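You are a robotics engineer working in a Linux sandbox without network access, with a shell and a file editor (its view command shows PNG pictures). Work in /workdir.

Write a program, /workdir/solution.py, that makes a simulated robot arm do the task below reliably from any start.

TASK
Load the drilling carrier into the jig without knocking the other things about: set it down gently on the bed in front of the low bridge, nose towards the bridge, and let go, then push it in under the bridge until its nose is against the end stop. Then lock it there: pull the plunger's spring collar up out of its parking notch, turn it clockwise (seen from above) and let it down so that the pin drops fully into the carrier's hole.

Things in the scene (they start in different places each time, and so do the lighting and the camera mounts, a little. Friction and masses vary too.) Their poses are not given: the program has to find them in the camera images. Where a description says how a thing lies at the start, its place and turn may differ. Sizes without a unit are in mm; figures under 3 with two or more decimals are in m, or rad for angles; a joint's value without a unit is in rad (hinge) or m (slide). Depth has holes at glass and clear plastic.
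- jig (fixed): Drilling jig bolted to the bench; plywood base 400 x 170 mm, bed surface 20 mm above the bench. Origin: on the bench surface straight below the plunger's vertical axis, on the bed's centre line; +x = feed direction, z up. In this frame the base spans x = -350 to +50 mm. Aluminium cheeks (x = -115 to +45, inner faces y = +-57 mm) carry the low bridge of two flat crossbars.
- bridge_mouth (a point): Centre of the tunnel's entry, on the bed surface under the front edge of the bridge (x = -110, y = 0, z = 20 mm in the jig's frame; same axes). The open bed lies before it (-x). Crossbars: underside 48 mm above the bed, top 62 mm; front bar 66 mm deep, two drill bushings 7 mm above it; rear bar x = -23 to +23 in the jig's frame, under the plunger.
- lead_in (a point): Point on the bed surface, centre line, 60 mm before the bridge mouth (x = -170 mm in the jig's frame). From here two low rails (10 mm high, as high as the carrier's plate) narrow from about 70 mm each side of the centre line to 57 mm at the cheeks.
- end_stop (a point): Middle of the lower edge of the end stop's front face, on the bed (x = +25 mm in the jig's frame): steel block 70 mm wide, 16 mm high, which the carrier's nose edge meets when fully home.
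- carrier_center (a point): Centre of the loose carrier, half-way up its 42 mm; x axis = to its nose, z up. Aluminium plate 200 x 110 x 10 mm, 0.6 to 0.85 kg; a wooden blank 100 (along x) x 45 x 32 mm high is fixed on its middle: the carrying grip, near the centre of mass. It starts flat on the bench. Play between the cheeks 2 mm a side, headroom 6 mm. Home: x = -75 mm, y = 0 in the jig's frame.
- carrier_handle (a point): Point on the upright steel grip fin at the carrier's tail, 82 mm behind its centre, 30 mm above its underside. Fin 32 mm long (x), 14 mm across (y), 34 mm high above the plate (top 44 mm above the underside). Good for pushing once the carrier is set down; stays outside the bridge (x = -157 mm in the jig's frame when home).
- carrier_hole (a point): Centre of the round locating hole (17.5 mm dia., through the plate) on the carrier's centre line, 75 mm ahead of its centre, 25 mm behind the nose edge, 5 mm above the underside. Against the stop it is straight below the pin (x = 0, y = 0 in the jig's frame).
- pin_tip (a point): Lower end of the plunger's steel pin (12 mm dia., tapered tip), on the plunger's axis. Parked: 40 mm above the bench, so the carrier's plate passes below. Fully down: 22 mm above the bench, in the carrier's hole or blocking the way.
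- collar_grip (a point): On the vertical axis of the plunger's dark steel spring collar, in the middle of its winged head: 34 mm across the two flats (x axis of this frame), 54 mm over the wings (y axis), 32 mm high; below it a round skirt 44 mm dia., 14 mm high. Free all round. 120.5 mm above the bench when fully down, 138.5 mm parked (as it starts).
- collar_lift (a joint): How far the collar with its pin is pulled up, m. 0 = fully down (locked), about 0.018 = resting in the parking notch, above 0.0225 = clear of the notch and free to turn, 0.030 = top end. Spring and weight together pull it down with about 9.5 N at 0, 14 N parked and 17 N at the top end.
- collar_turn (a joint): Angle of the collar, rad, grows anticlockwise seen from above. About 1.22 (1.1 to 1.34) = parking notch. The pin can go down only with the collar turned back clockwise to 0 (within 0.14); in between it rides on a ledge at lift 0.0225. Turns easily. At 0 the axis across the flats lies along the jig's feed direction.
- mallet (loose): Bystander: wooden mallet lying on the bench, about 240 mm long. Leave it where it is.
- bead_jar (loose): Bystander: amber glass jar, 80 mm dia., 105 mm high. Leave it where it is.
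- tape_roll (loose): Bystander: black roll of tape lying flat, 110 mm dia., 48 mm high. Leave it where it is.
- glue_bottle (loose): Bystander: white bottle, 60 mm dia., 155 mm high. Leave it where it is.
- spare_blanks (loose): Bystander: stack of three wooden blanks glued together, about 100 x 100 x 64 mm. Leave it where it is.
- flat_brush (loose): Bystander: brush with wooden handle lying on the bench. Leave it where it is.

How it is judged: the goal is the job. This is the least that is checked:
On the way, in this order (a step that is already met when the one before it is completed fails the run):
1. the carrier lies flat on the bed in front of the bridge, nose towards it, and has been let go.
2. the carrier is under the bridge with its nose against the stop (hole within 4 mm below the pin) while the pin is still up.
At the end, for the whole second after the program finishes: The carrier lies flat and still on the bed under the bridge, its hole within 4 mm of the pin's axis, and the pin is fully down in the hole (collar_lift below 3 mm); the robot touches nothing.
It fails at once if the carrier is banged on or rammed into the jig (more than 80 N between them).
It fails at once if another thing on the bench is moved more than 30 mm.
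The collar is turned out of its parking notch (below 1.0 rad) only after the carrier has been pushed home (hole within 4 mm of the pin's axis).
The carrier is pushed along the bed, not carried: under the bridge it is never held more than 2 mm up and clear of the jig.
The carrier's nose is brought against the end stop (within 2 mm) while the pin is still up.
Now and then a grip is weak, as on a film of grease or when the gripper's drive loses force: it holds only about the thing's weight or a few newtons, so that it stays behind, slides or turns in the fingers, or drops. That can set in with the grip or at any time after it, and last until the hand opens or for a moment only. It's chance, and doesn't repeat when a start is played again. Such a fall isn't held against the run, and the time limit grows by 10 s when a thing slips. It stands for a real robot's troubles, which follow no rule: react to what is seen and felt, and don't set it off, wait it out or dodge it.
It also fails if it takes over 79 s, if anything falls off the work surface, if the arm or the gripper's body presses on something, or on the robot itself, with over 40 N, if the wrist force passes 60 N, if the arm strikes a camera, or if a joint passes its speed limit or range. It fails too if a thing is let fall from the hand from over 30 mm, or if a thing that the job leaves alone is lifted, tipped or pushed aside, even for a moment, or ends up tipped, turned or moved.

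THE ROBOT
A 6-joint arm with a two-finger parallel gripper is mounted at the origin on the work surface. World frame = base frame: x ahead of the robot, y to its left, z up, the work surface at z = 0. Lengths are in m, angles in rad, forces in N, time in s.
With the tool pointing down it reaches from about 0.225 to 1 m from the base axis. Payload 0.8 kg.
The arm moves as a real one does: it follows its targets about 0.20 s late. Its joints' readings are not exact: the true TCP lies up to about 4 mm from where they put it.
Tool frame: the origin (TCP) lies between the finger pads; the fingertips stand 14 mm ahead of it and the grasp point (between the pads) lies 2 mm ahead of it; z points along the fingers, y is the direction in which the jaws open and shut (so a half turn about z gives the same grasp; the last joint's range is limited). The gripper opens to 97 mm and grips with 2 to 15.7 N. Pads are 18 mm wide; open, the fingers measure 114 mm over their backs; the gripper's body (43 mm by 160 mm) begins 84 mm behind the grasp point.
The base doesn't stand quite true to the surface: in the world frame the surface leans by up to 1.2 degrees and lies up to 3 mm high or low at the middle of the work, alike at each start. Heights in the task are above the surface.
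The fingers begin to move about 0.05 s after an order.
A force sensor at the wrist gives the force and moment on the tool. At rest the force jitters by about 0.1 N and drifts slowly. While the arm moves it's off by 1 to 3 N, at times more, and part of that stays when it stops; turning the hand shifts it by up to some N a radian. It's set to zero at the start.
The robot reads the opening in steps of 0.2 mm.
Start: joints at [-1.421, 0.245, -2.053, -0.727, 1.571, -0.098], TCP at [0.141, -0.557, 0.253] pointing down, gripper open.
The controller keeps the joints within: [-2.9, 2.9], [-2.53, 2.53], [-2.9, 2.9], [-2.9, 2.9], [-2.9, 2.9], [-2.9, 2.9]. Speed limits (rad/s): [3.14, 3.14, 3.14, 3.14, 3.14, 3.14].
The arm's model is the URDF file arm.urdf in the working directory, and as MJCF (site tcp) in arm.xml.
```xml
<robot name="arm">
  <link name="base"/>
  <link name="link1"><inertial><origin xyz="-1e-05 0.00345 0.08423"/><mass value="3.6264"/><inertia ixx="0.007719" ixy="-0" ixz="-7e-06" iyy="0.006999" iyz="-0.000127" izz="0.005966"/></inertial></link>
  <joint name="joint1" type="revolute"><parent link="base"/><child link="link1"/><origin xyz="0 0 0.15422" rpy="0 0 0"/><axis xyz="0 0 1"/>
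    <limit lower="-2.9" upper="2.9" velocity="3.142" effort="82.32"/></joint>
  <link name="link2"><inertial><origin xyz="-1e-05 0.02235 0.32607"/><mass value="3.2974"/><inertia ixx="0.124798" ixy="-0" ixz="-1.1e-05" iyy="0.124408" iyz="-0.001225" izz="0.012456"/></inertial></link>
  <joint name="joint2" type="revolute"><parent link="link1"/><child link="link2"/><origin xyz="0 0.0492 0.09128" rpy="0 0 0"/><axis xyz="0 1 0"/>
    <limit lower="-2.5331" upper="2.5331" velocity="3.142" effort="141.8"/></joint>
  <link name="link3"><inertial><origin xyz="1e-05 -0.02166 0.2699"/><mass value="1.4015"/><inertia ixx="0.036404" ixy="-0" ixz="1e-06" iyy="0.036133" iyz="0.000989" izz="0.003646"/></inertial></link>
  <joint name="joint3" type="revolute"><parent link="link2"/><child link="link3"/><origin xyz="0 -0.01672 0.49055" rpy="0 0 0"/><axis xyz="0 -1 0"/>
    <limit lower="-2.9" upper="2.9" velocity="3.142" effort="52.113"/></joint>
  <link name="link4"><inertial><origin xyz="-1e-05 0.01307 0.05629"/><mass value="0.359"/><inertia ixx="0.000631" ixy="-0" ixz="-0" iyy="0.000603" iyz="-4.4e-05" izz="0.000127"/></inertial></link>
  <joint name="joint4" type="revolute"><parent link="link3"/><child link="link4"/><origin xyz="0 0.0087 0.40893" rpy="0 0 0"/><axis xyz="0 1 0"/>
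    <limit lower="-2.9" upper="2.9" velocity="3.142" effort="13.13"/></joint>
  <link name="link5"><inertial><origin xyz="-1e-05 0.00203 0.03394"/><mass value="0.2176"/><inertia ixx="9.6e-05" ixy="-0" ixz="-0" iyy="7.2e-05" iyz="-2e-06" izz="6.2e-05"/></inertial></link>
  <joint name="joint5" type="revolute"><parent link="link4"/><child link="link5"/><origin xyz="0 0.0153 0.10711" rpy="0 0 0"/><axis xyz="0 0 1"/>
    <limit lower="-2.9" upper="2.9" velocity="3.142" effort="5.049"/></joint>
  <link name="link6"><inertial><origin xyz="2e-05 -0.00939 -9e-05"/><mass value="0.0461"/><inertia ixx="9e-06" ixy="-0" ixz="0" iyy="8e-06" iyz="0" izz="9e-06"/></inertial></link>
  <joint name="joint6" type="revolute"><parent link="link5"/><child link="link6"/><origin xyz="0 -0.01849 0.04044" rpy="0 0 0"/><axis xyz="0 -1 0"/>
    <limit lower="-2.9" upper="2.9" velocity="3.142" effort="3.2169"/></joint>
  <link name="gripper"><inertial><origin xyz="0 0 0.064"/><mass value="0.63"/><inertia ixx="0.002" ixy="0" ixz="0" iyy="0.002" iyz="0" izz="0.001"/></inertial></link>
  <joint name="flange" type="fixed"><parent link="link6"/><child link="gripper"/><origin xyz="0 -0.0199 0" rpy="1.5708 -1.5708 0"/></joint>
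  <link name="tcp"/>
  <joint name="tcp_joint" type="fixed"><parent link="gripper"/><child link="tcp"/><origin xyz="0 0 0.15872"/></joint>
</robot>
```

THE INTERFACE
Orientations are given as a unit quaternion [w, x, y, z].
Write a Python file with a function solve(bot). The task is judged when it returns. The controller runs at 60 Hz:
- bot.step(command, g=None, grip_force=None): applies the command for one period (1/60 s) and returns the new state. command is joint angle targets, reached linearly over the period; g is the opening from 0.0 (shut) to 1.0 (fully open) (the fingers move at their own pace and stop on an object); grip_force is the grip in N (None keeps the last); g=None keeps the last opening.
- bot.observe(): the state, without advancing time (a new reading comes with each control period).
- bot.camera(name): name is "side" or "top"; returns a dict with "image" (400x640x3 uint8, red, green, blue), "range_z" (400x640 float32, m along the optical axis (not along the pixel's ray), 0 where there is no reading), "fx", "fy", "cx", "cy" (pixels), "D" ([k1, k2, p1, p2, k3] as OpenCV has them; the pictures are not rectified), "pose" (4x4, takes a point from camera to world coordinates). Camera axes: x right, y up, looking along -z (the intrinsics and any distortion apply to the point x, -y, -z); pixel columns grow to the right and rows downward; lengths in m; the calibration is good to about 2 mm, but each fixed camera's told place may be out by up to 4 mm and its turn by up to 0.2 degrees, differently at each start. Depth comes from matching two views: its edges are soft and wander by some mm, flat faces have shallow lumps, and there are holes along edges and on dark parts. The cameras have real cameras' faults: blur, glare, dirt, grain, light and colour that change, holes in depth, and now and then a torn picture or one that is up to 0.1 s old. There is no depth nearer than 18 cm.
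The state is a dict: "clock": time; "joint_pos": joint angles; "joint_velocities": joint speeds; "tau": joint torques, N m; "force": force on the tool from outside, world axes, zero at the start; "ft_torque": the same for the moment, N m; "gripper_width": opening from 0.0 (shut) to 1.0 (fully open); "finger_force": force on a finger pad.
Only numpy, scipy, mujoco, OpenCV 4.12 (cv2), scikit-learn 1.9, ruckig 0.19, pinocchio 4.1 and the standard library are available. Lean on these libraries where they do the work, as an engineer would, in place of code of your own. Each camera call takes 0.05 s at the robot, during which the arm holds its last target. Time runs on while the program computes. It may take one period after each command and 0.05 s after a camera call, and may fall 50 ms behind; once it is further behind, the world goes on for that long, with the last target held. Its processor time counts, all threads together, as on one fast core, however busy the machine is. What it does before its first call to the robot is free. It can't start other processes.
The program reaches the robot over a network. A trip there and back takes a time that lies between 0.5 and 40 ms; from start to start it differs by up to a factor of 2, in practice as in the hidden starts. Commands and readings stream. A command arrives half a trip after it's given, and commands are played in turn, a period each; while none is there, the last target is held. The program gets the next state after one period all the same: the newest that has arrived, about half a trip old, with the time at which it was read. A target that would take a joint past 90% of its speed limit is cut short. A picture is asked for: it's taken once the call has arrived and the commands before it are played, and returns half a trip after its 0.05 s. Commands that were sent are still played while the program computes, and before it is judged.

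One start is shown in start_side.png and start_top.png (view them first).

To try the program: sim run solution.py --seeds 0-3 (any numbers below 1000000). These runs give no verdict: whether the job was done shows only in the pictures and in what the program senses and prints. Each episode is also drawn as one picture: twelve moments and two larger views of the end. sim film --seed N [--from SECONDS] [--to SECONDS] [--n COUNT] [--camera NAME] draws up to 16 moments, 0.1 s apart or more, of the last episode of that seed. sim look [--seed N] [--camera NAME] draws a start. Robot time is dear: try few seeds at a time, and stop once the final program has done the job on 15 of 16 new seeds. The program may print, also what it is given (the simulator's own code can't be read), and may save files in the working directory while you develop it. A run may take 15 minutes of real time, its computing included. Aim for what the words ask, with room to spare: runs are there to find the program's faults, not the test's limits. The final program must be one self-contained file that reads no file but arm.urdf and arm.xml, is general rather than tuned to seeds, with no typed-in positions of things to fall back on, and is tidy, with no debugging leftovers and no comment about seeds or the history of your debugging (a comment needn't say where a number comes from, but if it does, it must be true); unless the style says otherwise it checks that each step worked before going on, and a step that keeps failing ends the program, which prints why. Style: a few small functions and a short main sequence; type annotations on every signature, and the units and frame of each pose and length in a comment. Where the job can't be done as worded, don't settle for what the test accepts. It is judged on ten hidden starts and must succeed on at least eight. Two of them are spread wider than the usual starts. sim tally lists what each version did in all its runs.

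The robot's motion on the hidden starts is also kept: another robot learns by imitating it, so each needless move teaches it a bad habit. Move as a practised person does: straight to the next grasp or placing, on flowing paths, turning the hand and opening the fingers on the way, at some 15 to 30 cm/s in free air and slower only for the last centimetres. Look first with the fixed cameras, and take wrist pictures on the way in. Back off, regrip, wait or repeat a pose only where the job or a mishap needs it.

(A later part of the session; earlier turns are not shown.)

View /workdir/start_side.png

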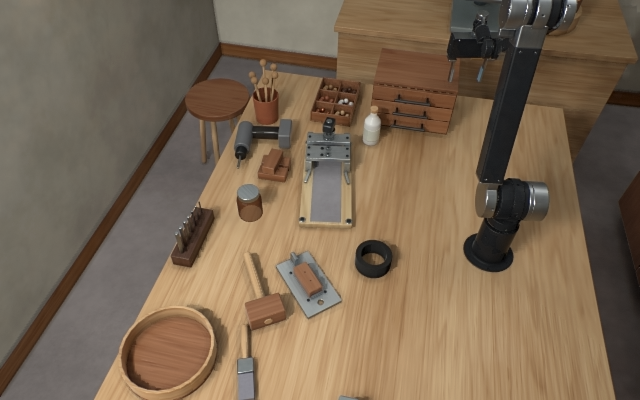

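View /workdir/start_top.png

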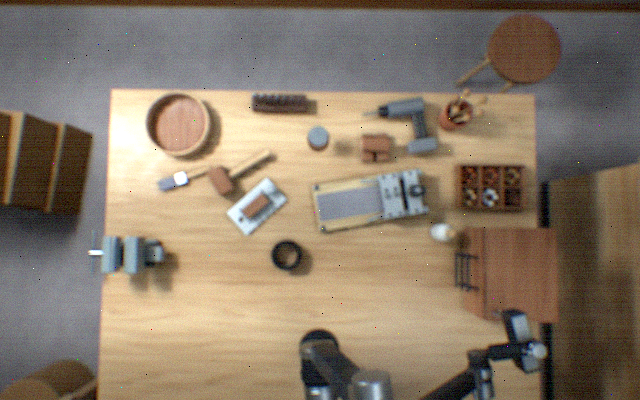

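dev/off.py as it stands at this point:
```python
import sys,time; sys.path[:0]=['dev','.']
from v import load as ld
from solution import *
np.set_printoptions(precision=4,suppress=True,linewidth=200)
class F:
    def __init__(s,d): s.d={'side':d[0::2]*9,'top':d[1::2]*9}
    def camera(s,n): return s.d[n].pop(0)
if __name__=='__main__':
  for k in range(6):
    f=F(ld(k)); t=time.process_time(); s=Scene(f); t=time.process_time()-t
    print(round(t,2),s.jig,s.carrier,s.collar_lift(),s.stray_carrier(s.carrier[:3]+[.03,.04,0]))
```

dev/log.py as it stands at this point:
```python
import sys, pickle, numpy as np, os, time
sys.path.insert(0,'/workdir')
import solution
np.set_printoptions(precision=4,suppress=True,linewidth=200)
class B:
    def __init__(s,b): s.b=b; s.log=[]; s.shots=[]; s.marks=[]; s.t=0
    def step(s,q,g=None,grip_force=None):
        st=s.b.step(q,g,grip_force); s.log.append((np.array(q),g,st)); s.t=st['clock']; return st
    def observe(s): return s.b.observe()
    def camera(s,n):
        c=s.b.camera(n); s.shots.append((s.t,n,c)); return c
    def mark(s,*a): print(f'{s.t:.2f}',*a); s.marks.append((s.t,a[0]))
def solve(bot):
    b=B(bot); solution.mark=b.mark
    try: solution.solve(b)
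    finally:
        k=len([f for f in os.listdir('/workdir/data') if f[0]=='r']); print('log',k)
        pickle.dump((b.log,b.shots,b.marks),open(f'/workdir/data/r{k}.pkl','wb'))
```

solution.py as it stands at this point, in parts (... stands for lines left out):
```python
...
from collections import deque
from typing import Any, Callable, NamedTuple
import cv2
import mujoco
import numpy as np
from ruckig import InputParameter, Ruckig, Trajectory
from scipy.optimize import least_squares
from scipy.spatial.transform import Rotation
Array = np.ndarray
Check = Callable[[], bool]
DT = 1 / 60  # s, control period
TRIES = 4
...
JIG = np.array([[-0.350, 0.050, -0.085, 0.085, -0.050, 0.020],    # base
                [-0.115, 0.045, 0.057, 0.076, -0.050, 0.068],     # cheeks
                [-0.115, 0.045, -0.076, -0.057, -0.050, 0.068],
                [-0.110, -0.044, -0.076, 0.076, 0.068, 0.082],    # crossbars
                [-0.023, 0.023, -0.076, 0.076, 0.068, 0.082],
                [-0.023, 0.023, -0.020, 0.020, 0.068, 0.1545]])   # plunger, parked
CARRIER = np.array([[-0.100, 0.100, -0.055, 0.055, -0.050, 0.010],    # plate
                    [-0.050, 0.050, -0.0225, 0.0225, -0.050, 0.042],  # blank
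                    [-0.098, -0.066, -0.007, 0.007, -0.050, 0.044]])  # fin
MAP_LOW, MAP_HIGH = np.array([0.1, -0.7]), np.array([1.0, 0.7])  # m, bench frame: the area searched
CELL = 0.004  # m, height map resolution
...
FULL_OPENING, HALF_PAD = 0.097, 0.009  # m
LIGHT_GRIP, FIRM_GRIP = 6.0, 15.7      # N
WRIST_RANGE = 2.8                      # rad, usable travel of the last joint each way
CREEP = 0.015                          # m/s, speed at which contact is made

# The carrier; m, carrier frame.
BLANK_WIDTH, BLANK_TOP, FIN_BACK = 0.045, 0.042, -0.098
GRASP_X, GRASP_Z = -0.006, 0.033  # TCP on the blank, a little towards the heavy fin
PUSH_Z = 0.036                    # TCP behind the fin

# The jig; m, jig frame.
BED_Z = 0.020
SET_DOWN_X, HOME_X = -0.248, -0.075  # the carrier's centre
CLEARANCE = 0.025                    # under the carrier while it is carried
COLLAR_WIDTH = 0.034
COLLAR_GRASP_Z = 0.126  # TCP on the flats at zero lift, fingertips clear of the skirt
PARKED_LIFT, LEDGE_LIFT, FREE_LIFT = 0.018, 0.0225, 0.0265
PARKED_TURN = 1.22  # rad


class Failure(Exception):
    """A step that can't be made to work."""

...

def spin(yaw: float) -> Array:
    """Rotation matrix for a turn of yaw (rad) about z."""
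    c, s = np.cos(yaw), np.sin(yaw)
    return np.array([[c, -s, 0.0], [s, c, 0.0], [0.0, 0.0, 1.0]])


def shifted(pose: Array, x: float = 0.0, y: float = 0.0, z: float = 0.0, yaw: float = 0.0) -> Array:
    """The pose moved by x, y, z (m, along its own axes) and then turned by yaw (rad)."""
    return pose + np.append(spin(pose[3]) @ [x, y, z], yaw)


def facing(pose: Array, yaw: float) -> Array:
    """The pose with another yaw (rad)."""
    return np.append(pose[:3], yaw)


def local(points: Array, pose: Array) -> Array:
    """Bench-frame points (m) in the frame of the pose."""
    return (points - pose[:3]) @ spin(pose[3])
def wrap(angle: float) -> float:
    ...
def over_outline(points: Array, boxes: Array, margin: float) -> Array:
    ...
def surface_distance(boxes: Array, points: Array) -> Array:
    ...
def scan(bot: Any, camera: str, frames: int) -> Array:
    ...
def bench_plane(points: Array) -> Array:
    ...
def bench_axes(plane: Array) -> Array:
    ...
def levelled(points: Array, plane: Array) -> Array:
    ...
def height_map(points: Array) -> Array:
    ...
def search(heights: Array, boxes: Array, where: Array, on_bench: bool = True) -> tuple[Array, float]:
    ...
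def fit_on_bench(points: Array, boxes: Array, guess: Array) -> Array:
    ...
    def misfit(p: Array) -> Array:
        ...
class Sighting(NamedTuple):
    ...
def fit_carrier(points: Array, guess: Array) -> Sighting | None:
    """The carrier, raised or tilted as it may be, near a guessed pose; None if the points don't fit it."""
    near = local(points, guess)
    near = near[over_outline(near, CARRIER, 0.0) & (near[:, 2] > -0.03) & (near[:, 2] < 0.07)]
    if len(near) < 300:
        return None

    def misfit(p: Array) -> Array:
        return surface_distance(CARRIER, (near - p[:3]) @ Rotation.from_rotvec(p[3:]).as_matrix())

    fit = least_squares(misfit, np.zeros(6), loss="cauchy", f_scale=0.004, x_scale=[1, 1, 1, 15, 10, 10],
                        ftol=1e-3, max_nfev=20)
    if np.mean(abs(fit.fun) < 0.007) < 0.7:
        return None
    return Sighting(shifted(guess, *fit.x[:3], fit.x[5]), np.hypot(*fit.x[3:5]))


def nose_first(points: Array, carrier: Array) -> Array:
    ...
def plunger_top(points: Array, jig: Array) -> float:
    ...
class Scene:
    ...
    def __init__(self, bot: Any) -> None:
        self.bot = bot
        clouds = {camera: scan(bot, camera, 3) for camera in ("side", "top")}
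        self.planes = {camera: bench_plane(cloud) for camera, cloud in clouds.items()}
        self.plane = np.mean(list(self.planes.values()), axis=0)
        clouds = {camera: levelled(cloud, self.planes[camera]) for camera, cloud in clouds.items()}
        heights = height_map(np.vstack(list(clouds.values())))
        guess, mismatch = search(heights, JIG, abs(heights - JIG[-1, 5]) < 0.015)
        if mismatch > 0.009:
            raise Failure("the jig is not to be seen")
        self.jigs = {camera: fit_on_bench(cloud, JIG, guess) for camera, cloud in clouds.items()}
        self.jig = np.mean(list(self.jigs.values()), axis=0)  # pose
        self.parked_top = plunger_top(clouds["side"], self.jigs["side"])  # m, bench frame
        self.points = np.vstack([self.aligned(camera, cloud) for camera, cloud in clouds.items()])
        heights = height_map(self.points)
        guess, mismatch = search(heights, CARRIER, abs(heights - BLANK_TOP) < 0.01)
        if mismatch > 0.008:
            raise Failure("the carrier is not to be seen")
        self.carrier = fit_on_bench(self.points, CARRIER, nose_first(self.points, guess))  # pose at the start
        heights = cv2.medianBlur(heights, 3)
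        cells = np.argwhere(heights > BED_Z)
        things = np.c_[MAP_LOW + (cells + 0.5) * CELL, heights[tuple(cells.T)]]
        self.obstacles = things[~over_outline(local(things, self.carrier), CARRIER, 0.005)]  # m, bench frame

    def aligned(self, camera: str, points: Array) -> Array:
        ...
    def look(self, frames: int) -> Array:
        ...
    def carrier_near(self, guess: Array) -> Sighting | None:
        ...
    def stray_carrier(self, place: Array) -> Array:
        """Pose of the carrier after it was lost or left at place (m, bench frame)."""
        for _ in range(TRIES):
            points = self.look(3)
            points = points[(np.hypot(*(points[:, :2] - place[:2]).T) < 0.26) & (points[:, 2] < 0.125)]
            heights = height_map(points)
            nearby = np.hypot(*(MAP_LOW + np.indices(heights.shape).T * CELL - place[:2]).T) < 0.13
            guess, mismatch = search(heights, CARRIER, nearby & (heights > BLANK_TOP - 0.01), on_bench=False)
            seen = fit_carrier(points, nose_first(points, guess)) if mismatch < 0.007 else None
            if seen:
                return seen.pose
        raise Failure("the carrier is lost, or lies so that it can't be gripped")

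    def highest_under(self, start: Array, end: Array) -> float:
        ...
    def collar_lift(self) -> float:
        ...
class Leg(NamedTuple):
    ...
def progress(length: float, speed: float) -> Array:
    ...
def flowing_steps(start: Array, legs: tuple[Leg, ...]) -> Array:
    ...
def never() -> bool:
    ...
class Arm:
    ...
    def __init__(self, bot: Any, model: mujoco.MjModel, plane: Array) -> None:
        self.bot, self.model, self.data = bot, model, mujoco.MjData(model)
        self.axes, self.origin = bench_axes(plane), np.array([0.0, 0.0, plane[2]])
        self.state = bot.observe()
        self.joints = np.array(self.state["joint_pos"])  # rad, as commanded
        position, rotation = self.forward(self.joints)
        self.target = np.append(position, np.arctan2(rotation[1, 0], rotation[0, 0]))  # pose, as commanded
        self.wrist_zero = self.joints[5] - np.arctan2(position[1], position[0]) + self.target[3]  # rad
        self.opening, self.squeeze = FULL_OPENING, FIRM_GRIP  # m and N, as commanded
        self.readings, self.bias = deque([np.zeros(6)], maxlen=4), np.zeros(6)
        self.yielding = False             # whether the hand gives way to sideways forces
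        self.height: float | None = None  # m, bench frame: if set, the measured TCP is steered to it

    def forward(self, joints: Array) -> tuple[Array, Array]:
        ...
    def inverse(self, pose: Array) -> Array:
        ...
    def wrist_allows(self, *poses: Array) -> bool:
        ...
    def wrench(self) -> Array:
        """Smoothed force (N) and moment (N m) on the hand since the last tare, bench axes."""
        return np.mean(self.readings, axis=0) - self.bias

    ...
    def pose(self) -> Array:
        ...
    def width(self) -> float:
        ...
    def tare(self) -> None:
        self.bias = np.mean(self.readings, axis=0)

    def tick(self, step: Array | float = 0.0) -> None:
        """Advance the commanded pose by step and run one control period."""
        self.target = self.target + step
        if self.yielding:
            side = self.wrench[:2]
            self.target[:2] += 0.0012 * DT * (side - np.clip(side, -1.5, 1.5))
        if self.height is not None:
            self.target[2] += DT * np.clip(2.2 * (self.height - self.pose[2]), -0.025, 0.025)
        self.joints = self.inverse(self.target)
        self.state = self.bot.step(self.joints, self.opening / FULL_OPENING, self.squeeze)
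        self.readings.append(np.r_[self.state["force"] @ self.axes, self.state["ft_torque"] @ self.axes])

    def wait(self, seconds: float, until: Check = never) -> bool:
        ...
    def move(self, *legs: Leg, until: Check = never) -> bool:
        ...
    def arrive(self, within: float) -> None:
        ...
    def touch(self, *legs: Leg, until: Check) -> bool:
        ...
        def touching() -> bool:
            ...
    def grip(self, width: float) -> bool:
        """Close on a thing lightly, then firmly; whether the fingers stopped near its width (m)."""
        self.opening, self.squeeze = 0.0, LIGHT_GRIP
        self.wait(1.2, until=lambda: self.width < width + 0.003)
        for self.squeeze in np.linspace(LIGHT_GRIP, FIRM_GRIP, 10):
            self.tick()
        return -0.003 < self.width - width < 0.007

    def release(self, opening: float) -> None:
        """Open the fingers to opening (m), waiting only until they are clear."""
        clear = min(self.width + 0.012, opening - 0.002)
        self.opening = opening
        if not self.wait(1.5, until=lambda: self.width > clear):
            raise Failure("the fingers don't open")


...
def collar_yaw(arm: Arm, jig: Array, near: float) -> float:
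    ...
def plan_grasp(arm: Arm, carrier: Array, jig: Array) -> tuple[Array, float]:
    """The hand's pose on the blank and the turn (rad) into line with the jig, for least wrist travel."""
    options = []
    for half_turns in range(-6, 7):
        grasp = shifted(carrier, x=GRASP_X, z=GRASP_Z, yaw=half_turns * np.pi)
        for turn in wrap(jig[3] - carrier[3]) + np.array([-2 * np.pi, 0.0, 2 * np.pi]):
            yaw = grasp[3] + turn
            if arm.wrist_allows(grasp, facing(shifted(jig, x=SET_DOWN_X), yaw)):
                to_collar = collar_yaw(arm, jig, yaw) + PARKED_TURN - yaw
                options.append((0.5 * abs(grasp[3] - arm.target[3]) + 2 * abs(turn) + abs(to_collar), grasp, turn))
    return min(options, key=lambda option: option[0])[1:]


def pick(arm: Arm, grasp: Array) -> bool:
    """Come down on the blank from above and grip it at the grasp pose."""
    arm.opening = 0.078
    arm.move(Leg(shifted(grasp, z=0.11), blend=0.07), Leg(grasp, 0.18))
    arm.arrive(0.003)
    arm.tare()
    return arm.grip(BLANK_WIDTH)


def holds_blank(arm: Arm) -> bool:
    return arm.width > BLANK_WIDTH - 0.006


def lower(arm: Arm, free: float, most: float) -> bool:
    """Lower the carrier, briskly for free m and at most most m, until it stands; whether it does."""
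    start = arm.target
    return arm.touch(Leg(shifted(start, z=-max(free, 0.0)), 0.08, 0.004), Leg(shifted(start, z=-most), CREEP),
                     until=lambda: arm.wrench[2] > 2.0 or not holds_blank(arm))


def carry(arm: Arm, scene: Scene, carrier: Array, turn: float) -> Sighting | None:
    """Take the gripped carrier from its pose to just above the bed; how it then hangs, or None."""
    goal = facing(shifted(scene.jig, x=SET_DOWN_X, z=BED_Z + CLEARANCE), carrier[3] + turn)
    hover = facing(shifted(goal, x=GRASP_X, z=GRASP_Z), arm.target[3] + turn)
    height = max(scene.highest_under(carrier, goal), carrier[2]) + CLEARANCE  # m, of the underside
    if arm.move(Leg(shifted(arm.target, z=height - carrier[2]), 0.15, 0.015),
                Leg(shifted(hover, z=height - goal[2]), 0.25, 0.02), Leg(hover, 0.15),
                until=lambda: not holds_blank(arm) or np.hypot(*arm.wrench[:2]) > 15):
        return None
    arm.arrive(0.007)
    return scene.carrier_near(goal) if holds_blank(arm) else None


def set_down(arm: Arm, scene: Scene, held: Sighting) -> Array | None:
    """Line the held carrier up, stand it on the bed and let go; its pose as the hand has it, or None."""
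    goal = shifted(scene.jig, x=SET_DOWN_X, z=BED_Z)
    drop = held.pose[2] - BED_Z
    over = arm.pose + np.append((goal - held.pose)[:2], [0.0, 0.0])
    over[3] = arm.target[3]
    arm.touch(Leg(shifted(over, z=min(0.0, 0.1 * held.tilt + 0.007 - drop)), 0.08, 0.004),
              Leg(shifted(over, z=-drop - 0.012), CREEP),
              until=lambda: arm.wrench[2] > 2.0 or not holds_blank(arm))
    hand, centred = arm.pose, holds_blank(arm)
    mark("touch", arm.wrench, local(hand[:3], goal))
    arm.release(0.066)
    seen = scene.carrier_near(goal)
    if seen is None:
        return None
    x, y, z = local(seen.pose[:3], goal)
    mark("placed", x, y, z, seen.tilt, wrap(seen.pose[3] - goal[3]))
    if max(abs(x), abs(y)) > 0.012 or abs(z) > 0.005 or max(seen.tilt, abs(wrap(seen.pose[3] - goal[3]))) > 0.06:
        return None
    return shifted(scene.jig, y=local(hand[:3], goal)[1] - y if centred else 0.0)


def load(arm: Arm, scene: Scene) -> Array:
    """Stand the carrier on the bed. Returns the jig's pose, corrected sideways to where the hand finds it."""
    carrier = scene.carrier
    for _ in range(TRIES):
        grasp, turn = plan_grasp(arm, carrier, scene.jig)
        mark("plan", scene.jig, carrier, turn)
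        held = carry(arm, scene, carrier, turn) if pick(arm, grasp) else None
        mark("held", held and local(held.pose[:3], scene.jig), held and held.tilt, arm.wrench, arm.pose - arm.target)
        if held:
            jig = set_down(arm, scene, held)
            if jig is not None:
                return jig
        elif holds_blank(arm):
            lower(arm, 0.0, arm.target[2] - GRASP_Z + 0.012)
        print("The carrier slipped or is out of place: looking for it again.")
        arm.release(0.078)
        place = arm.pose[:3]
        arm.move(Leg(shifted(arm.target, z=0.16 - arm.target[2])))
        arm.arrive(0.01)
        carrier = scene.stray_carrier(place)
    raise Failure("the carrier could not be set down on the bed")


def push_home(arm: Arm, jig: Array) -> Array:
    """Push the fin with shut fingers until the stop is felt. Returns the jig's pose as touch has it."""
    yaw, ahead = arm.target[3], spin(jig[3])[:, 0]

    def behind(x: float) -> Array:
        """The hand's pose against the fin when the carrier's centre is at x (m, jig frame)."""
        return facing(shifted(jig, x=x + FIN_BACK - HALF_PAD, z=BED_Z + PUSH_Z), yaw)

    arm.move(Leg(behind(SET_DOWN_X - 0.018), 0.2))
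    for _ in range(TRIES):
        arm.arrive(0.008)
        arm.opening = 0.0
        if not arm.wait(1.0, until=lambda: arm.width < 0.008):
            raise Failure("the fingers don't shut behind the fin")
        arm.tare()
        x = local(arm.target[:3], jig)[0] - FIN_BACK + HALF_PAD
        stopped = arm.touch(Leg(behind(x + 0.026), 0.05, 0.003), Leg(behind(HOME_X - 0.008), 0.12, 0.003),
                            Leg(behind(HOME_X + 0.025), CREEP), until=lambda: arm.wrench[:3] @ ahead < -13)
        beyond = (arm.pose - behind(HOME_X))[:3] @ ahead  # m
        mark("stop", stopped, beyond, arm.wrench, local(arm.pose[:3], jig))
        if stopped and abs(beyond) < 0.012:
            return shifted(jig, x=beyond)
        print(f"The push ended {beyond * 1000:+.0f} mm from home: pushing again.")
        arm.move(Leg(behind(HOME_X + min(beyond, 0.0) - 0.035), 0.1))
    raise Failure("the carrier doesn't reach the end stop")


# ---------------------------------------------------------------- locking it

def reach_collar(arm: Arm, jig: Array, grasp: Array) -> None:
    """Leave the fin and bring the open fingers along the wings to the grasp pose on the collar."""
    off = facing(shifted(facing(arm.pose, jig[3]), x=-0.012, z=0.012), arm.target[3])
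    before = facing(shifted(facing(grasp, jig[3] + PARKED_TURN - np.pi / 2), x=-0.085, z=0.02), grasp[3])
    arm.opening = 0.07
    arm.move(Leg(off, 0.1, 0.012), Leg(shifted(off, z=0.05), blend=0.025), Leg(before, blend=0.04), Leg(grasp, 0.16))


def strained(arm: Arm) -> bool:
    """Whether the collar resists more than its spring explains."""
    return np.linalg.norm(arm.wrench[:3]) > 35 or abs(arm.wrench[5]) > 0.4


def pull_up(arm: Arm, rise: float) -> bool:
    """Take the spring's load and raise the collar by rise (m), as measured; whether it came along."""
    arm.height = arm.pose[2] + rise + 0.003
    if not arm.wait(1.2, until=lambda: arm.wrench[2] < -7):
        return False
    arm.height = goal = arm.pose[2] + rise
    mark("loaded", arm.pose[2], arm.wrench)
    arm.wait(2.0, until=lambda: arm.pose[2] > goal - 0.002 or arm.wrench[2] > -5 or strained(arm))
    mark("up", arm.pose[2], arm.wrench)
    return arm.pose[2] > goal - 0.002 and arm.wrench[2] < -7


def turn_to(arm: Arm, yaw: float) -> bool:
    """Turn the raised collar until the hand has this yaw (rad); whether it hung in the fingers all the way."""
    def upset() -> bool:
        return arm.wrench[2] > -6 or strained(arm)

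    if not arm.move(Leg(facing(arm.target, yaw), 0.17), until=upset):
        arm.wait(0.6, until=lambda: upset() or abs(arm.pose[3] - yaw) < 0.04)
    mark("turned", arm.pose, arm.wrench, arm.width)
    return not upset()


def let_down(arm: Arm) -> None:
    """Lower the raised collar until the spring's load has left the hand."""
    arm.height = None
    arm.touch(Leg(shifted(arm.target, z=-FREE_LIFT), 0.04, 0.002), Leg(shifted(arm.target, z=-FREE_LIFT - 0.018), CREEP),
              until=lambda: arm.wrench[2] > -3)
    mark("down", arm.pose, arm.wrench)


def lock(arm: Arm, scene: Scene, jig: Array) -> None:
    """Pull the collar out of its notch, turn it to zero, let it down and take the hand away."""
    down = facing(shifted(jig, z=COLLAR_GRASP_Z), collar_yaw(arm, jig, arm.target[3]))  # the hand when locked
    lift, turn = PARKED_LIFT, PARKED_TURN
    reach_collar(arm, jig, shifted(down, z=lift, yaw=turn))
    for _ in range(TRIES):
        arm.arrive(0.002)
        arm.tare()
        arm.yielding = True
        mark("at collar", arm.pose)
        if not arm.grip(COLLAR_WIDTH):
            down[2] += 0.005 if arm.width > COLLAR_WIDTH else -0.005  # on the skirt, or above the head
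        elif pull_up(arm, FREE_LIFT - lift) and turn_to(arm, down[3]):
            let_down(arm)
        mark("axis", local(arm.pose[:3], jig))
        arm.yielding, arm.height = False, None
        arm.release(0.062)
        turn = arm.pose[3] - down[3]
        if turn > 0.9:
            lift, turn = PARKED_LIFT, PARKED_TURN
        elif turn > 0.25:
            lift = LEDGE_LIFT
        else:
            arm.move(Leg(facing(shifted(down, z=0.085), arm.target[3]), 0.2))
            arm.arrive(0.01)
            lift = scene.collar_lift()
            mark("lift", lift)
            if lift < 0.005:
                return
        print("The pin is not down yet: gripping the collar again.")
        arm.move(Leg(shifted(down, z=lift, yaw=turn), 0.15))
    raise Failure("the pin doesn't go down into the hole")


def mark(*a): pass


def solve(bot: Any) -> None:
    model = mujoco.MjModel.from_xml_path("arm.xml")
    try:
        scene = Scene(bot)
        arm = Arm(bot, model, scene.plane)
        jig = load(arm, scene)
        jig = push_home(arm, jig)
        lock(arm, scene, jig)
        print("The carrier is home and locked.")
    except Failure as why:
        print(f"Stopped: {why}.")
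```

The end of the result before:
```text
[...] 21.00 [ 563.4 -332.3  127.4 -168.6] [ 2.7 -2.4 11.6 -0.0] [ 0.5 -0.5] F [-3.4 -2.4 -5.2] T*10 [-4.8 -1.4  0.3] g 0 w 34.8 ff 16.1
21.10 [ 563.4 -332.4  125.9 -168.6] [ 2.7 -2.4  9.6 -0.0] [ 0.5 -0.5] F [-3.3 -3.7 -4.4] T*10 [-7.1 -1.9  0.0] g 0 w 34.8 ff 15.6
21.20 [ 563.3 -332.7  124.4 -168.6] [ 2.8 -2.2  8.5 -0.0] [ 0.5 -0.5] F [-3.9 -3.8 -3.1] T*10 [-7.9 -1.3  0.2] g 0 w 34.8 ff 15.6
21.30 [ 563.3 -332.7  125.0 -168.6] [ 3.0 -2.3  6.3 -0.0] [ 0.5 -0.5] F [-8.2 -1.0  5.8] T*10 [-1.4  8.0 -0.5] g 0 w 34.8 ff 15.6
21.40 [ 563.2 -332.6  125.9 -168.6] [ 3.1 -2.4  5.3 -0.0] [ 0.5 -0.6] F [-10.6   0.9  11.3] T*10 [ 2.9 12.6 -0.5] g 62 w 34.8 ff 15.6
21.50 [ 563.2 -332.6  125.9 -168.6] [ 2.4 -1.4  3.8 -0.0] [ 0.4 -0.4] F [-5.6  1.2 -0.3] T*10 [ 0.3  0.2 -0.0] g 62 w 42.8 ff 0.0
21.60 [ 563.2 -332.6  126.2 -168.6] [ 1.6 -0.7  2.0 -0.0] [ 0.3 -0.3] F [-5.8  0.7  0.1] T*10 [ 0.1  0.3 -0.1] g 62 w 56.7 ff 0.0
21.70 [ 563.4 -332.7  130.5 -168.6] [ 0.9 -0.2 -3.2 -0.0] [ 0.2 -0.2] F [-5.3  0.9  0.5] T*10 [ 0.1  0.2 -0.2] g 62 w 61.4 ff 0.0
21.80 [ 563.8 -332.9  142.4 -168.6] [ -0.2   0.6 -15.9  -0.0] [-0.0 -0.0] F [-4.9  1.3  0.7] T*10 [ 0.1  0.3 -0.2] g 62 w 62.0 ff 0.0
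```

```bash
cd /workdir; cat > dev/ed.py <<'E'
s=open('solution.py').read()
def rep(a,b):
    global s
    assert s.count(a)==1,a
    s=s.replace(a,b)
def between(a,b,new):
    global s
    i=s.index(a); j=s.index(b,i); s=s[:i]+new+s[j:]
rep("TRIES = 4","TRIES = 5")
rep("PUSH_Z = 0.036 ","PUSH_Z = 0.039 ")
rep("0.018, 0.0225, 0.0265","0.018, 0.0225, 0.0255")
rep('''    pose: Array
    tilt: float  # rad, from level
''','''    pose: Array  # as it would be if levelled about the grasp point
    tilt: float  # rad, from level

    @property
    def droop(self) -> float:
        """How far (m) the tilt may put an end of the plate below the pose."""
        return CARRIER[0, 1] * self.tilt
''')
rep('''    return Sighting(shifted(guess, *fit.x[:3], fit.x[5]), np.hypot(*fit.x[3:5]))
''','''    grasp = fit.x[:3] + Rotation.from_rotvec(fit.x[3:]).apply([0.0, 0.0, GRASP_Z])
    return Sighting(shifted(guess, *(grasp - [0.0, 0.0, GRASP_Z]), fit.x[5]), np.hypot(*fit.x[3:5]))
''')
rep('''-> Array:
        """Pose of the carrier after it was lost''','''-> Sighting:
        """The carrier after it was lost''')
rep("return seen.pose\n","return seen\n")
rep("self.points = np.vstack","points = np.vstack"); s=s.replace("self.points","points")
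rep("deque([np.zeros(6)], maxlen=4), np.zeros(6)","deque([np.zeros(6)] * 24, maxlen=24), np.zeros(6)")
rep('''        return np.mean(self.readings, axis=0) - self.bias
''','''        return np.array(self.readings)[-4:].mean(axis=0) - self.bias

    @property
    def jolt(self) -> float:
        """Sudden change of the sideways force (N), which the sensor's slow drift doesn't explain."""
        recent = np.array(self.readings)[:, :2]
        return np.linalg.norm(recent[-4:].mean(axis=0) - recent[:4].mean(axis=0))
''')
rep('''        self.bias = np.mean(self.readings, axis=0)
''','''        """Take the present wrench as zero."""
        self.bias = self.bias + self.wrench
''')
rep("np.clip(2.2 * (self.height - self.pose[2]), -0.025, 0.025)","np.clip(2.8 * (self.height - self.pose[2]), -0.03, 0.03)")
between("    def grip(","    def release",'''    def grip(self, width: float, yielding: bool = False) -> bool:
        """Close on a thing lightly, then firmly; whether the fingers stopped near its width (m)."""
        self.opening, self.squeeze = 0.0, LIGHT_GRIP
        self.wait(0.5, until=lambda: self.width < width + 0.018)
        self.tare()
        self.yielding = yielding
        self.wait(1.0, until=lambda: self.width < width + 0.003)
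        for squeeze in np.linspace(LIGHT_GRIP, FIRM_GRIP, 8):
            self.squeeze = squeeze
            self.tick()
        return -0.003 < self.width - width < 0.007

''')
rep('''        self.opening = opening
        if not''','''        self.opening, self.yielding, self.height = opening, False, None
        if not''')
rep('''            if arm.wrist_allows(grasp, facing(shifted(jig, x=SET_DOWN_X), yaw)):''',
'''            push = [facing(shifted(jig, x=x + FIN_BACK), yaw) for x in (SET_DOWN_X - 0.03, HOME_X)]
            if arm.wrist_allows(grasp, *push):''')
between("def pick(","def mark(",'''def pick(arm: Arm, grasp: Array) -> bool:
    """Come down on the blank from above and grip it at the grasp pose."""
    arm.opening = 0.078
    arm.move(Leg(shifted(grasp, z=0.11), blend=0.07), Leg(grasp, 0.18))
    arm.arrive(0.008)
    return arm.grip(BLANK_WIDTH)


def holds_blank(arm: Arm) -> bool:
    """Whether the blank is still between the closing fingers."""
    return arm.width > BLANK_WIDTH - 0.006


def lower(arm: Arm, over: Array, free: float, most: float) -> None:
    """Lower the hand from the pose over, briskly for free (m) and at most most (m), until the carrier stands."""
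    arm.touch(Leg(shifted(over, z=-max(free, 0.0)), 0.08, 0.004), Leg(shifted(over, z=-most), CREEP),
              until=lambda: arm.wrench[2] > 1.5 or not holds_blank(arm))


def carry(arm: Arm, scene: Scene, carrier: Sighting, turn: float) -> Sighting | None:
    """Take the gripped carrier to just above the bed, turning it by turn (rad); how it then hangs, or None."""
    start, clearance = carrier.pose, CLEARANCE + carrier.droop
    goal = facing(shifted(scene.jig, x=SET_DOWN_X, z=BED_Z + clearance), start[3] + turn)
    hover = facing(shifted(goal, x=GRASP_X, z=GRASP_Z), arm.target[3] + turn)
    height = max(scene.highest_under(start, goal), start[2]) + clearance  # m, of the underside
    if arm.move(Leg(shifted(arm.target, z=height - start[2]), 0.15, 0.015),
                Leg(shifted(hover, z=height - goal[2]), 0.25, 0.02), Leg(hover, 0.15),
                until=lambda: not holds_blank(arm) or arm.jolt > 14):
        return None
    arm.arrive(0.007)
    return scene.carrier_near(goal) if holds_blank(arm) else None


def set_down(arm: Arm, scene: Scene, held: Sighting) -> Array | None:
    """Line the held carrier up, stand it on the bed and let go.

    Returns the jig's pose, moved sideways by the offset between hand and cameras; None if the
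    carrier doesn't lie as it should.
    """
    goal = shifted(scene.jig, x=SET_DOWN_X, z=BED_Z)
    over = facing(arm.pose + [*(goal - held.pose)[:2], 0.0, 0.0], arm.target[3])
    drop = held.pose[2] - BED_Z
    lower(arm, over, drop - held.droop - 0.005, drop + 0.015)
    hand, centred = arm.pose, holds_blank(arm)
    mark("touch", arm.wrench, local(hand[:3], goal))
    arm.release(0.066)
    seen = scene.carrier_near(goal)
    if seen is None:
        return None
    x, y, z = local(seen.pose[:3], goal)
    mark("placed", np.array([x, y, z, seen.tilt, wrap(seen.pose[3] - goal[3])]))
    if max(abs(x), abs(y)) > 0.012 or abs(z) > 0.006 or max(seen.tilt, abs(wrap(seen.pose[3] - goal[3]))) > 0.07:
        return None
    return shifted(scene.jig, y=local(hand[:3], goal)[1] - y if centred else 0.0)


def load(arm: Arm, scene: Scene) -> Array:
    """Stand the carrier on the bed. Returns the jig's pose, corrected sideways to where the hand has it."""
    carrier = Sighting(scene.carrier, 0.0)
    for _ in range(TRIES):
        grasp, turn = plan_grasp(arm, carrier.pose, scene.jig)
        mark("plan", scene.jig, carrier, turn)
        gripped = pick(arm, shifted(grasp, z=min(0.3 * carrier.droop, 0.007)))
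        held = carry(arm, scene, carrier, turn) if gripped else None
        mark("held", held and np.append(local(held.pose[:3], scene.jig), held.tilt), arm.wrench)
        if held:
            jig = set_down(arm, scene, held)
            if jig is not None:
                return jig
        elif gripped and holds_blank(arm):
            lower(arm, arm.target, 0.0, arm.target[2] - GRASP_Z + 0.015)
        print("The carrier slipped or is out of place: looking for it again.")
        arm.release(0.078)
        place = arm.pose[:3]
        arm.move(Leg(shifted(arm.target, z=0.16 - arm.target[2])))
        arm.arrive(0.02)
        carrier = scene.stray_carrier(place)
    raise Failure("the carrier could not be set down on the bed")


def push_home(arm: Arm, jig: Array) -> Array:
    """Push the fin with shut fingers until the stop is felt. Returns the jig's pose as touch has it."""
    yaw, ahead = arm.target[3], spin(jig[3])[:, 0]

    def behind(x: float) -> Array:
        """The hand's pose against the fin when the carrier's centre is at x (m, jig frame)."""
        return facing(shifted(jig, x=x + FIN_BACK - HALF_PAD, z=BED_Z + PUSH_Z), yaw)

    start = SET_DOWN_X - 0.02
    arm.move(Leg(shifted(arm.target, z=0.008), blend=0.008), Leg(behind(start), 0.2))
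    arm.opening = 0.0
    if not arm.wait(1.5, until=lambda: arm.width < 0.012):
        raise Failure("the fingers don't shut behind the fin")
    arm.tare()
    for _ in range(TRIES):
        stopped = arm.touch(Leg(behind(start + 0.028), 0.06, 0.003), Leg(behind(HOME_X - 0.007), 0.12, 0.004),
                            Leg(behind(HOME_X + 0.025), CREEP), until=lambda: arm.wrench[:3] @ ahead < -14)
        beyond = (arm.pose - behind(HOME_X))[:3] @ ahead  # m
        mark("stop", stopped, beyond, arm.wrench, local(arm.pose[:3], jig))
        if stopped and abs(beyond) < 0.012:
            return shifted(jig, x=beyond)
        if not stopped:
            raise Failure("no end stop was felt: the fingers have missed the fin")
        print(f"The carrier stuck {-beyond * 1000:.0f} mm before home: pushing again.")
        start = HOME_X + beyond - 0.025
        arm.move(Leg(behind(start), 0.1))
    raise Failure("the carrier doesn't reach the end stop")


# ---------------------------------------------------------------- locking it

def reach_collar(arm: Arm, jig: Array, grasp: Array) -> None:
    """Leave the fin and bring the opening fingers along the wings to the grasp pose on the collar."""
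    off = facing(shifted(facing(arm.pose, jig[3]), x=-0.014), arm.target[3])
    before = facing(shifted(facing(grasp, jig[3] + PARKED_TURN - np.pi / 2), x=-0.085, z=0.02), grasp[3])

    def open_when_clear() -> bool:
        if arm.pose[2] > off[2] + 0.005:
            arm.opening = 0.07
        return False

    arm.move(Leg(off, 0.1, 0.006), Leg(shifted(off, z=0.06), blend=0.03), Leg(before, blend=0.04), Leg(grasp, 0.16),
             until=open_when_clear)


def strained(arm: Arm) -> bool:
    """Whether the collar resists more than its spring explains, as against the side of its notch."""
    return np.linalg.norm(arm.wrench[:3]) > 36 or abs(arm.wrench[5]) > 0.35


def pull_up(arm: Arm, rise: float) -> bool:
    """Take the spring's load and raise the collar by rise (m), as measured; whether it came along."""
    arm.height = arm.pose[2] + 0.01
    if not arm.wait(1.2, until=lambda: arm.wrench[2] < -7 or arm.pose[2] > arm.height - 0.004):
        return False
    arm.height = arm.pose[2] + rise
    mark("loaded", arm.pose[2], arm.wrench)
    arm.wait(2.0, until=lambda: arm.pose[2] > arm.height - 0.0015 or arm.wrench[2] > -5 or strained(arm))
    mark("up", arm.pose[2], arm.wrench)
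    return arm.pose[2] > arm.height - 0.0015 and arm.wrench[2] < -7


def turn_to(arm: Arm, yaw: float) -> bool:
    """Turn the raised collar until the hand has this yaw (rad); whether it hung in the fingers all the way."""
    def upset() -> bool:
        return arm.wrench[2] > -6 or strained(arm)

    if not arm.move(Leg(facing(arm.target, yaw), 0.17), until=upset):
        arm.wait(0.6, until=lambda: upset() or abs(arm.pose[3] - yaw) < 0.06)
    mark("turned", arm.pose, arm.wrench, arm.width)
    return not upset()


def let_down(arm: Arm) -> None:
    """Lower the raised collar until it rests and the hand presses lightly on it."""
    arm.height, top = None, facing(arm.pose, arm.target[3])
    top[:2] = arm.target[:2]
    arm.touch(Leg(shifted(top, z=-FREE_LIFT), 0.04, 0.002), Leg(shifted(top, z=-FREE_LIFT - 0.02), CREEP),
              until=lambda: arm.wrench[2] > 1.5)
    mark("down", arm.pose, arm.wrench)


def lock(arm: Arm, scene: Scene, jig: Array) -> None:
    """Pull the collar out of its notch, turn it to zero, let it down and take the hand away."""
    down = facing(shifted(jig, z=COLLAR_GRASP_Z), collar_yaw(arm, jig, arm.target[3]))  # the hand when locked
    lift, turn = PARKED_LIFT, PARKED_TURN
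    reach_collar(arm, jig, shifted(down, z=lift, yaw=turn))
    for _ in range(TRIES):
        arm.arrive(0.005)
        if not arm.grip(COLLAR_WIDTH, yielding=True):
            down[2] += 0.005 if arm.width > COLLAR_WIDTH else -0.005  # on the skirt, or above the head
        elif pull_up(arm, FREE_LIFT - lift) and turn_to(arm, down[3]):
            let_down(arm)
        mark("axis", local(arm.pose[:3], jig), arm.pose[3] - down[3])
        in_notch = arm.pose[3] - down[3] > (0.6 if strained(arm) else 1.06)
        arm.release(0.062)
        turn = max(arm.pose[3] - down[3], 0.0)
        if in_notch:
            lift, turn = PARKED_LIFT, PARKED_TURN
        elif turn > 0.25:
            lift = LEDGE_LIFT
        else:
            arm.move(Leg(facing(shifted(down, z=0.085), arm.target[3]), 0.2))
            arm.arrive(0.01)
            lift = scene.collar_lift()
            mark("lift", lift)
            if lift < 0.005:
                return
        print("The pin is not down yet: gripping the collar again.")
        arm.move(Leg(shifted(down, z=lift, yaw=turn), 0.15))
    raise Failure("the pin doesn't go down into the hole")


''')
open('solution.py','w').write(s)
E
python dev/ed.py; python dev/off.py | head -2; sim run dev/log.py --seeds 2-5; sim tally
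```

```text
1.62 [ 0.4682 -0.3058  0.      4.5001] [0.484  0.4117 0.     5.6686] 0.01730727277729885 Sighting(pose=array([ 0.482 ,  0.4116, -0.001 ,  5.6502]), tilt=np.float64(0.015845417900904202))
2.12 [ 0.5895 -0.2215  0.      4.8981] [0.4761 0.3093 0.     0.8319] 0.017825191444083677 Sighting(pose=array([0.4766, 0.3095, 0.0003, 0.8413]), tilt=np.float64(0.007157505994474529))
seed 2: ran (32.39 s, 0.53 s of it while the program computed)
  peaks (forces smoothed over 0.04 s; joint_speed as a share of its limit): {'wrist_N': 23.08, 'joint_speed': 0.39}
  printed:
    0.00 plan [ 0.5514 -0.3421  0.      4.532 ] Sighting(pose=array([0.5201, 0.3775, 0.    , 3.0159]), tilt=0.0) 1.5161796081299368
    9.04 held [-0.2422  0.0059  0.0505  0.0826] [-2.3574 -0.1096 -7.8878  0.0735 -0.0182  0.0175]
    10.81 touch [-4.414   1.0529  5.8823  0.3223  1.304  -0.012 ] [-0.0139 -0.0044  0.0338]
    11.01 placed [0.0005 0.0009 0.0002 0.0849 0.0109]
    The carrier slipped or is out of place: looking for it again.
    12.10 plan [ 0.5514 -0.3421  0.      4.532 ] Sighting(pose=array([ 0.5993, -0.0947,  0.0185,  4.5411]), tilt=np.float64(0.04541423140551809)) -0.009060268356096302
    14.67 held [-0.2438  0.0069  0.0522  0.0596] [ 1.3221  0.1616 -8.2776 -0.0614 -0.451   0.0243]
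    16.21 touch [-2.8935  0.9501  6.7588  0.1609  1.0376 -0.0695] [-0.0114 -0.0049  0.0337]
    16.41 placed [ 0.0012  0.0018 -0.0001  0.0466 -0.0003]
    19.18 stop True -0.12334644484345586 [ 0.4245 -0.5367 -0.2119 -0.0015  0.0084  0.0112] [-0.3053 -0.0006  0.0584]
    The carrier stuck 123 mm before home: pushing again.
    22.51 stop True 0.0003097254797004827 [-0.5754 16.2617  6.5443  2.8938  0.1703 -0.0973] [-0.1817 -0.0004  0.059 ]
    25.62 loaded 0.1447739578105883 [12.2939 -7.9131 -7.4239 -1.5231 -2.3414  0.0285]
    26.46 up 0.1510945978126882 [  0.2917   0.544  -15.987   -0.0799  -0.3392   0.0111]
    28.07 turned [ 0.5453 -0.3414  0.1552 -0.1277] [ -0.2891   2.1134 -15.9761   0.7891   0.3045  -0.0058] 0.03418908450704225
    29.64 down [ 0.5457 -0.3417  0.1274 -0.1823] [-10.8027   3.1778   7.723    1.1266   2.3231  -0.06  ]
    29.64 axis [0.0003 0.001  0.1274] -0.0019720419693195212
    30.79 lift 0.00029959235845214427
    The carrier is home and locked.
    log 5
seed 3: ran (30.88 s, 0.42 s of it while the program computed)
  peaks (forces smoothed over 0.04 s; joint_speed as a share of its limit): {'wrist_N': 26.75, 'joint_speed': 0.36}
  printed:
    0.00 plan [ 0.5892 -0.2215  0.      4.8978] Sighting(pose=array([0.4755, 0.3091, 0.    , 0.8329]), tilt=0.0) -2.218226924954946
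    6.17 held None [-0.8224 -1.2967 -5.847   0.0388  0.05    0.003 ]
    The carrier slipped or is out of place: looking for it again.
    7.31 plan [ 0.5892 -0.2215  0.      4.8978] Sighting(pose=array([0.4766, 0.3049, 0.0001, 0.8537]), tilt=np.float64(0.005678498890001625)) -2.2390273038533746
    9.78 held None [ 0.1986 -0.977  -0.0947 -0.0748 -0.0363 -0.0093]
    The carrier slipped or is out of place: looking for it again.
    10.89 plan [ 0.5892 -0.2215  0.      4.8978] Sighting(pose=array([ 0.4804,  0.3023, -0.0001,  0.8522]), tilt=np.float64(0.005600362533987983)) -2.2375454276469737
    15.73 held [-0.2394  0.0003  0.0487  0.0068] [ 2.9694  0.5749 -8.9989  0.0355 -0.0308 -0.0052]
    17.07 touch [-2.0762  1.048   7.7229 -0.1039  1.4609 -0.0155] [-0.0146  0.0008  0.0334]
    17.29 placed [ 0.0007  0.0015  0.      0.0023 -0.0139]
    21.41 stop True -0.007330817919314368 [-8.9265 15.6851 17.729   2.7266  1.6136 -0.0436] [-0.1893  0.0007  0.0597]
    24.49 loaded 0.14459199157500913 [ 6.4867  1.1373 -7.7666  0.1009 -1.5432  0.0154]
    25.01 up 0.15060082436806607 [  6.2856   1.2287 -15.8386   0.0804  -1.5967   0.0063]
    26.62 turned [ 0.5902 -0.2144  0.1547 -2.9002] [ -6.799    2.0839 -15.8044   0.9142   1.1385   0.0054] 0.03418908450704225
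    28.16 down [ 0.5903 -0.2144  0.1269 -2.9574] [-11.2575   2.9277   7.0204   1.2904   2.2756  -0.0211]
    28.16 axis [0.0006 0.0031 0.1269] -0.001220738847883318
    29.32 lift 0.0012143447560993836
    The carrier is home and locked.
    log 6
seed 4: ran (24.87 s, 0.41 s of it while the program computed)
  peaks (forces smoothed over 0.04 s; joint_speed as a share of its limit): {'wrist_N': 19.32, 'joint_speed': 0.57}
  printed:
    0.00 plan [ 0.5719 -0.2283  0.      4.5901] Sighting(pose=array([0.431 , 0.3898, 0.    , 1.6711]), tilt=0.0) 2.918929190966754
    8.84 held [-0.2443  0.0015  0.0514  0.0414] [ 5.4656  2.1231 -6.1841  0.0654 -0.1528  0.0812]
    10.07 touch [2.353  1.1155 5.8665 0.0814 1.0189 0.0651] [-0.0137 -0.0016  0.034 ]
    10.29 placed [-0.0025  0.003   0.0034  0.0579  0.0517]
    14.74 stop True -0.004354316844201312 [ 2.9029 16.3729 -0.6671  2.8585 -0.5456  0.0349] [-0.1864  0.0002  0.0593]
    18.24 loaded 0.14488830481377052 [ 7.1867  0.0595 -8.0314 -0.087  -1.675  -0.0083]
    18.71 up 0.15096499931157467 [  6.3248  -2.3039 -15.9764  -0.5615  -1.5777   0.0099]
    20.34 turned [ 0.5723 -0.2235  0.1543 -0.0681] [ -4.4653  -2.4562 -15.5361   0.2985   0.529   -0.0157] 0.03418908450704225
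    21.84 down [ 0.5724 -0.2242  0.1272 -0.1213] [-10.7939   5.6583   7.7691   1.7913   1.7561  -0.0422]
    21.84 axis [0.0002 0.0047 0.1272] 0.001082349034424765
    23.01 lift 0.0014723831871083504
    The carrier is home and locked.
    log 3
seed 5: ran (24.77 s, 0.97 s of it while the program computed)
  peaks (forces smoothed over 0.04 s; joint_speed as a share of its limit): {'wrist_N': 28.88, 'joint_speed': 0.32}
  printed:
    0.00 plan [ 0.5542 -0.2638  0.      4.799 ] Sighting(pose=array([0.418 , 0.387 , 0.    , 0.4659]), tilt=0.0) -1.9500475956767422
    8.75 held [-0.2448  0.0024  0.0499  0.044 ] [ 2.9487  2.8368 -7.2063  0.2119 -0.0776 -0.1528]
    10.47 touch [-2.659   3.9233  7.5917  0.228   0.8553 -0.1599] [-0.0108 -0.0015  0.0341]
    10.68 placed [-0.0009  0.0026  0.001   0.0314  0.0017]
    14.98 stop True -0.0050219564755886945 [-7.1215 16.5593 17.656   2.8029  1.2498 -0.0284] [-0.187   0.0011  0.0602]
    17.65 loaded 0.14469742391764437 [11.4864 -1.7044 -8.3583 -0.205  -1.8454 -0.0122]
    18.82 up 0.15074585017810502 [  5.4086   1.6874 -16.1301   0.1265  -1.4458  -0.0115]
    20.45 turned [ 0.5528 -0.2588  0.1541 -2.9998] [ -4.0386  -0.461  -16.3078   0.5618   1.1744   0.0547] 0.03418908450704225
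    21.62 down [ 0.5528 -0.2596  0.1268 -3.0544] [-5.1209  7.8451 12.1338  2.0794  1.3279  0.0646]
    21.62 axis [0.0006 0.003  0.1268] 0.0005438713642309523
    22.77 lift -0.0015300806175406745
    The carrier is home and locked.
    log 4
seed 2 drawn, picture: /workdir/pics/film_13_2.png
seed 3 drawn, picture: /workdir/pics/film_13_3.png
seed 4 drawn, picture: /workdir/pics/film_13_4.png
seed 5 drawn, picture: /workdir/pics/film_13_5.png
4 run
version 1, dev/grab.py: 6 runs, on seeds 0-5; peak wrist force 0 N, highest fall 0 mm, largest shift of a thing to be left alone 0 mm
version 2, dev/log.py: 1 runs, on seeds 0; peak wrist force 60 N, highest fall 0 mm, largest shift of a thing to be left alone 0 mm
version 3, dev/log.py: 6 runs, on seeds 0-5; peak wrist force 29 N, highest fall 0 mm, largest shift of a thing to be left alone 0 mm
The program as it stands hasn't run.
```

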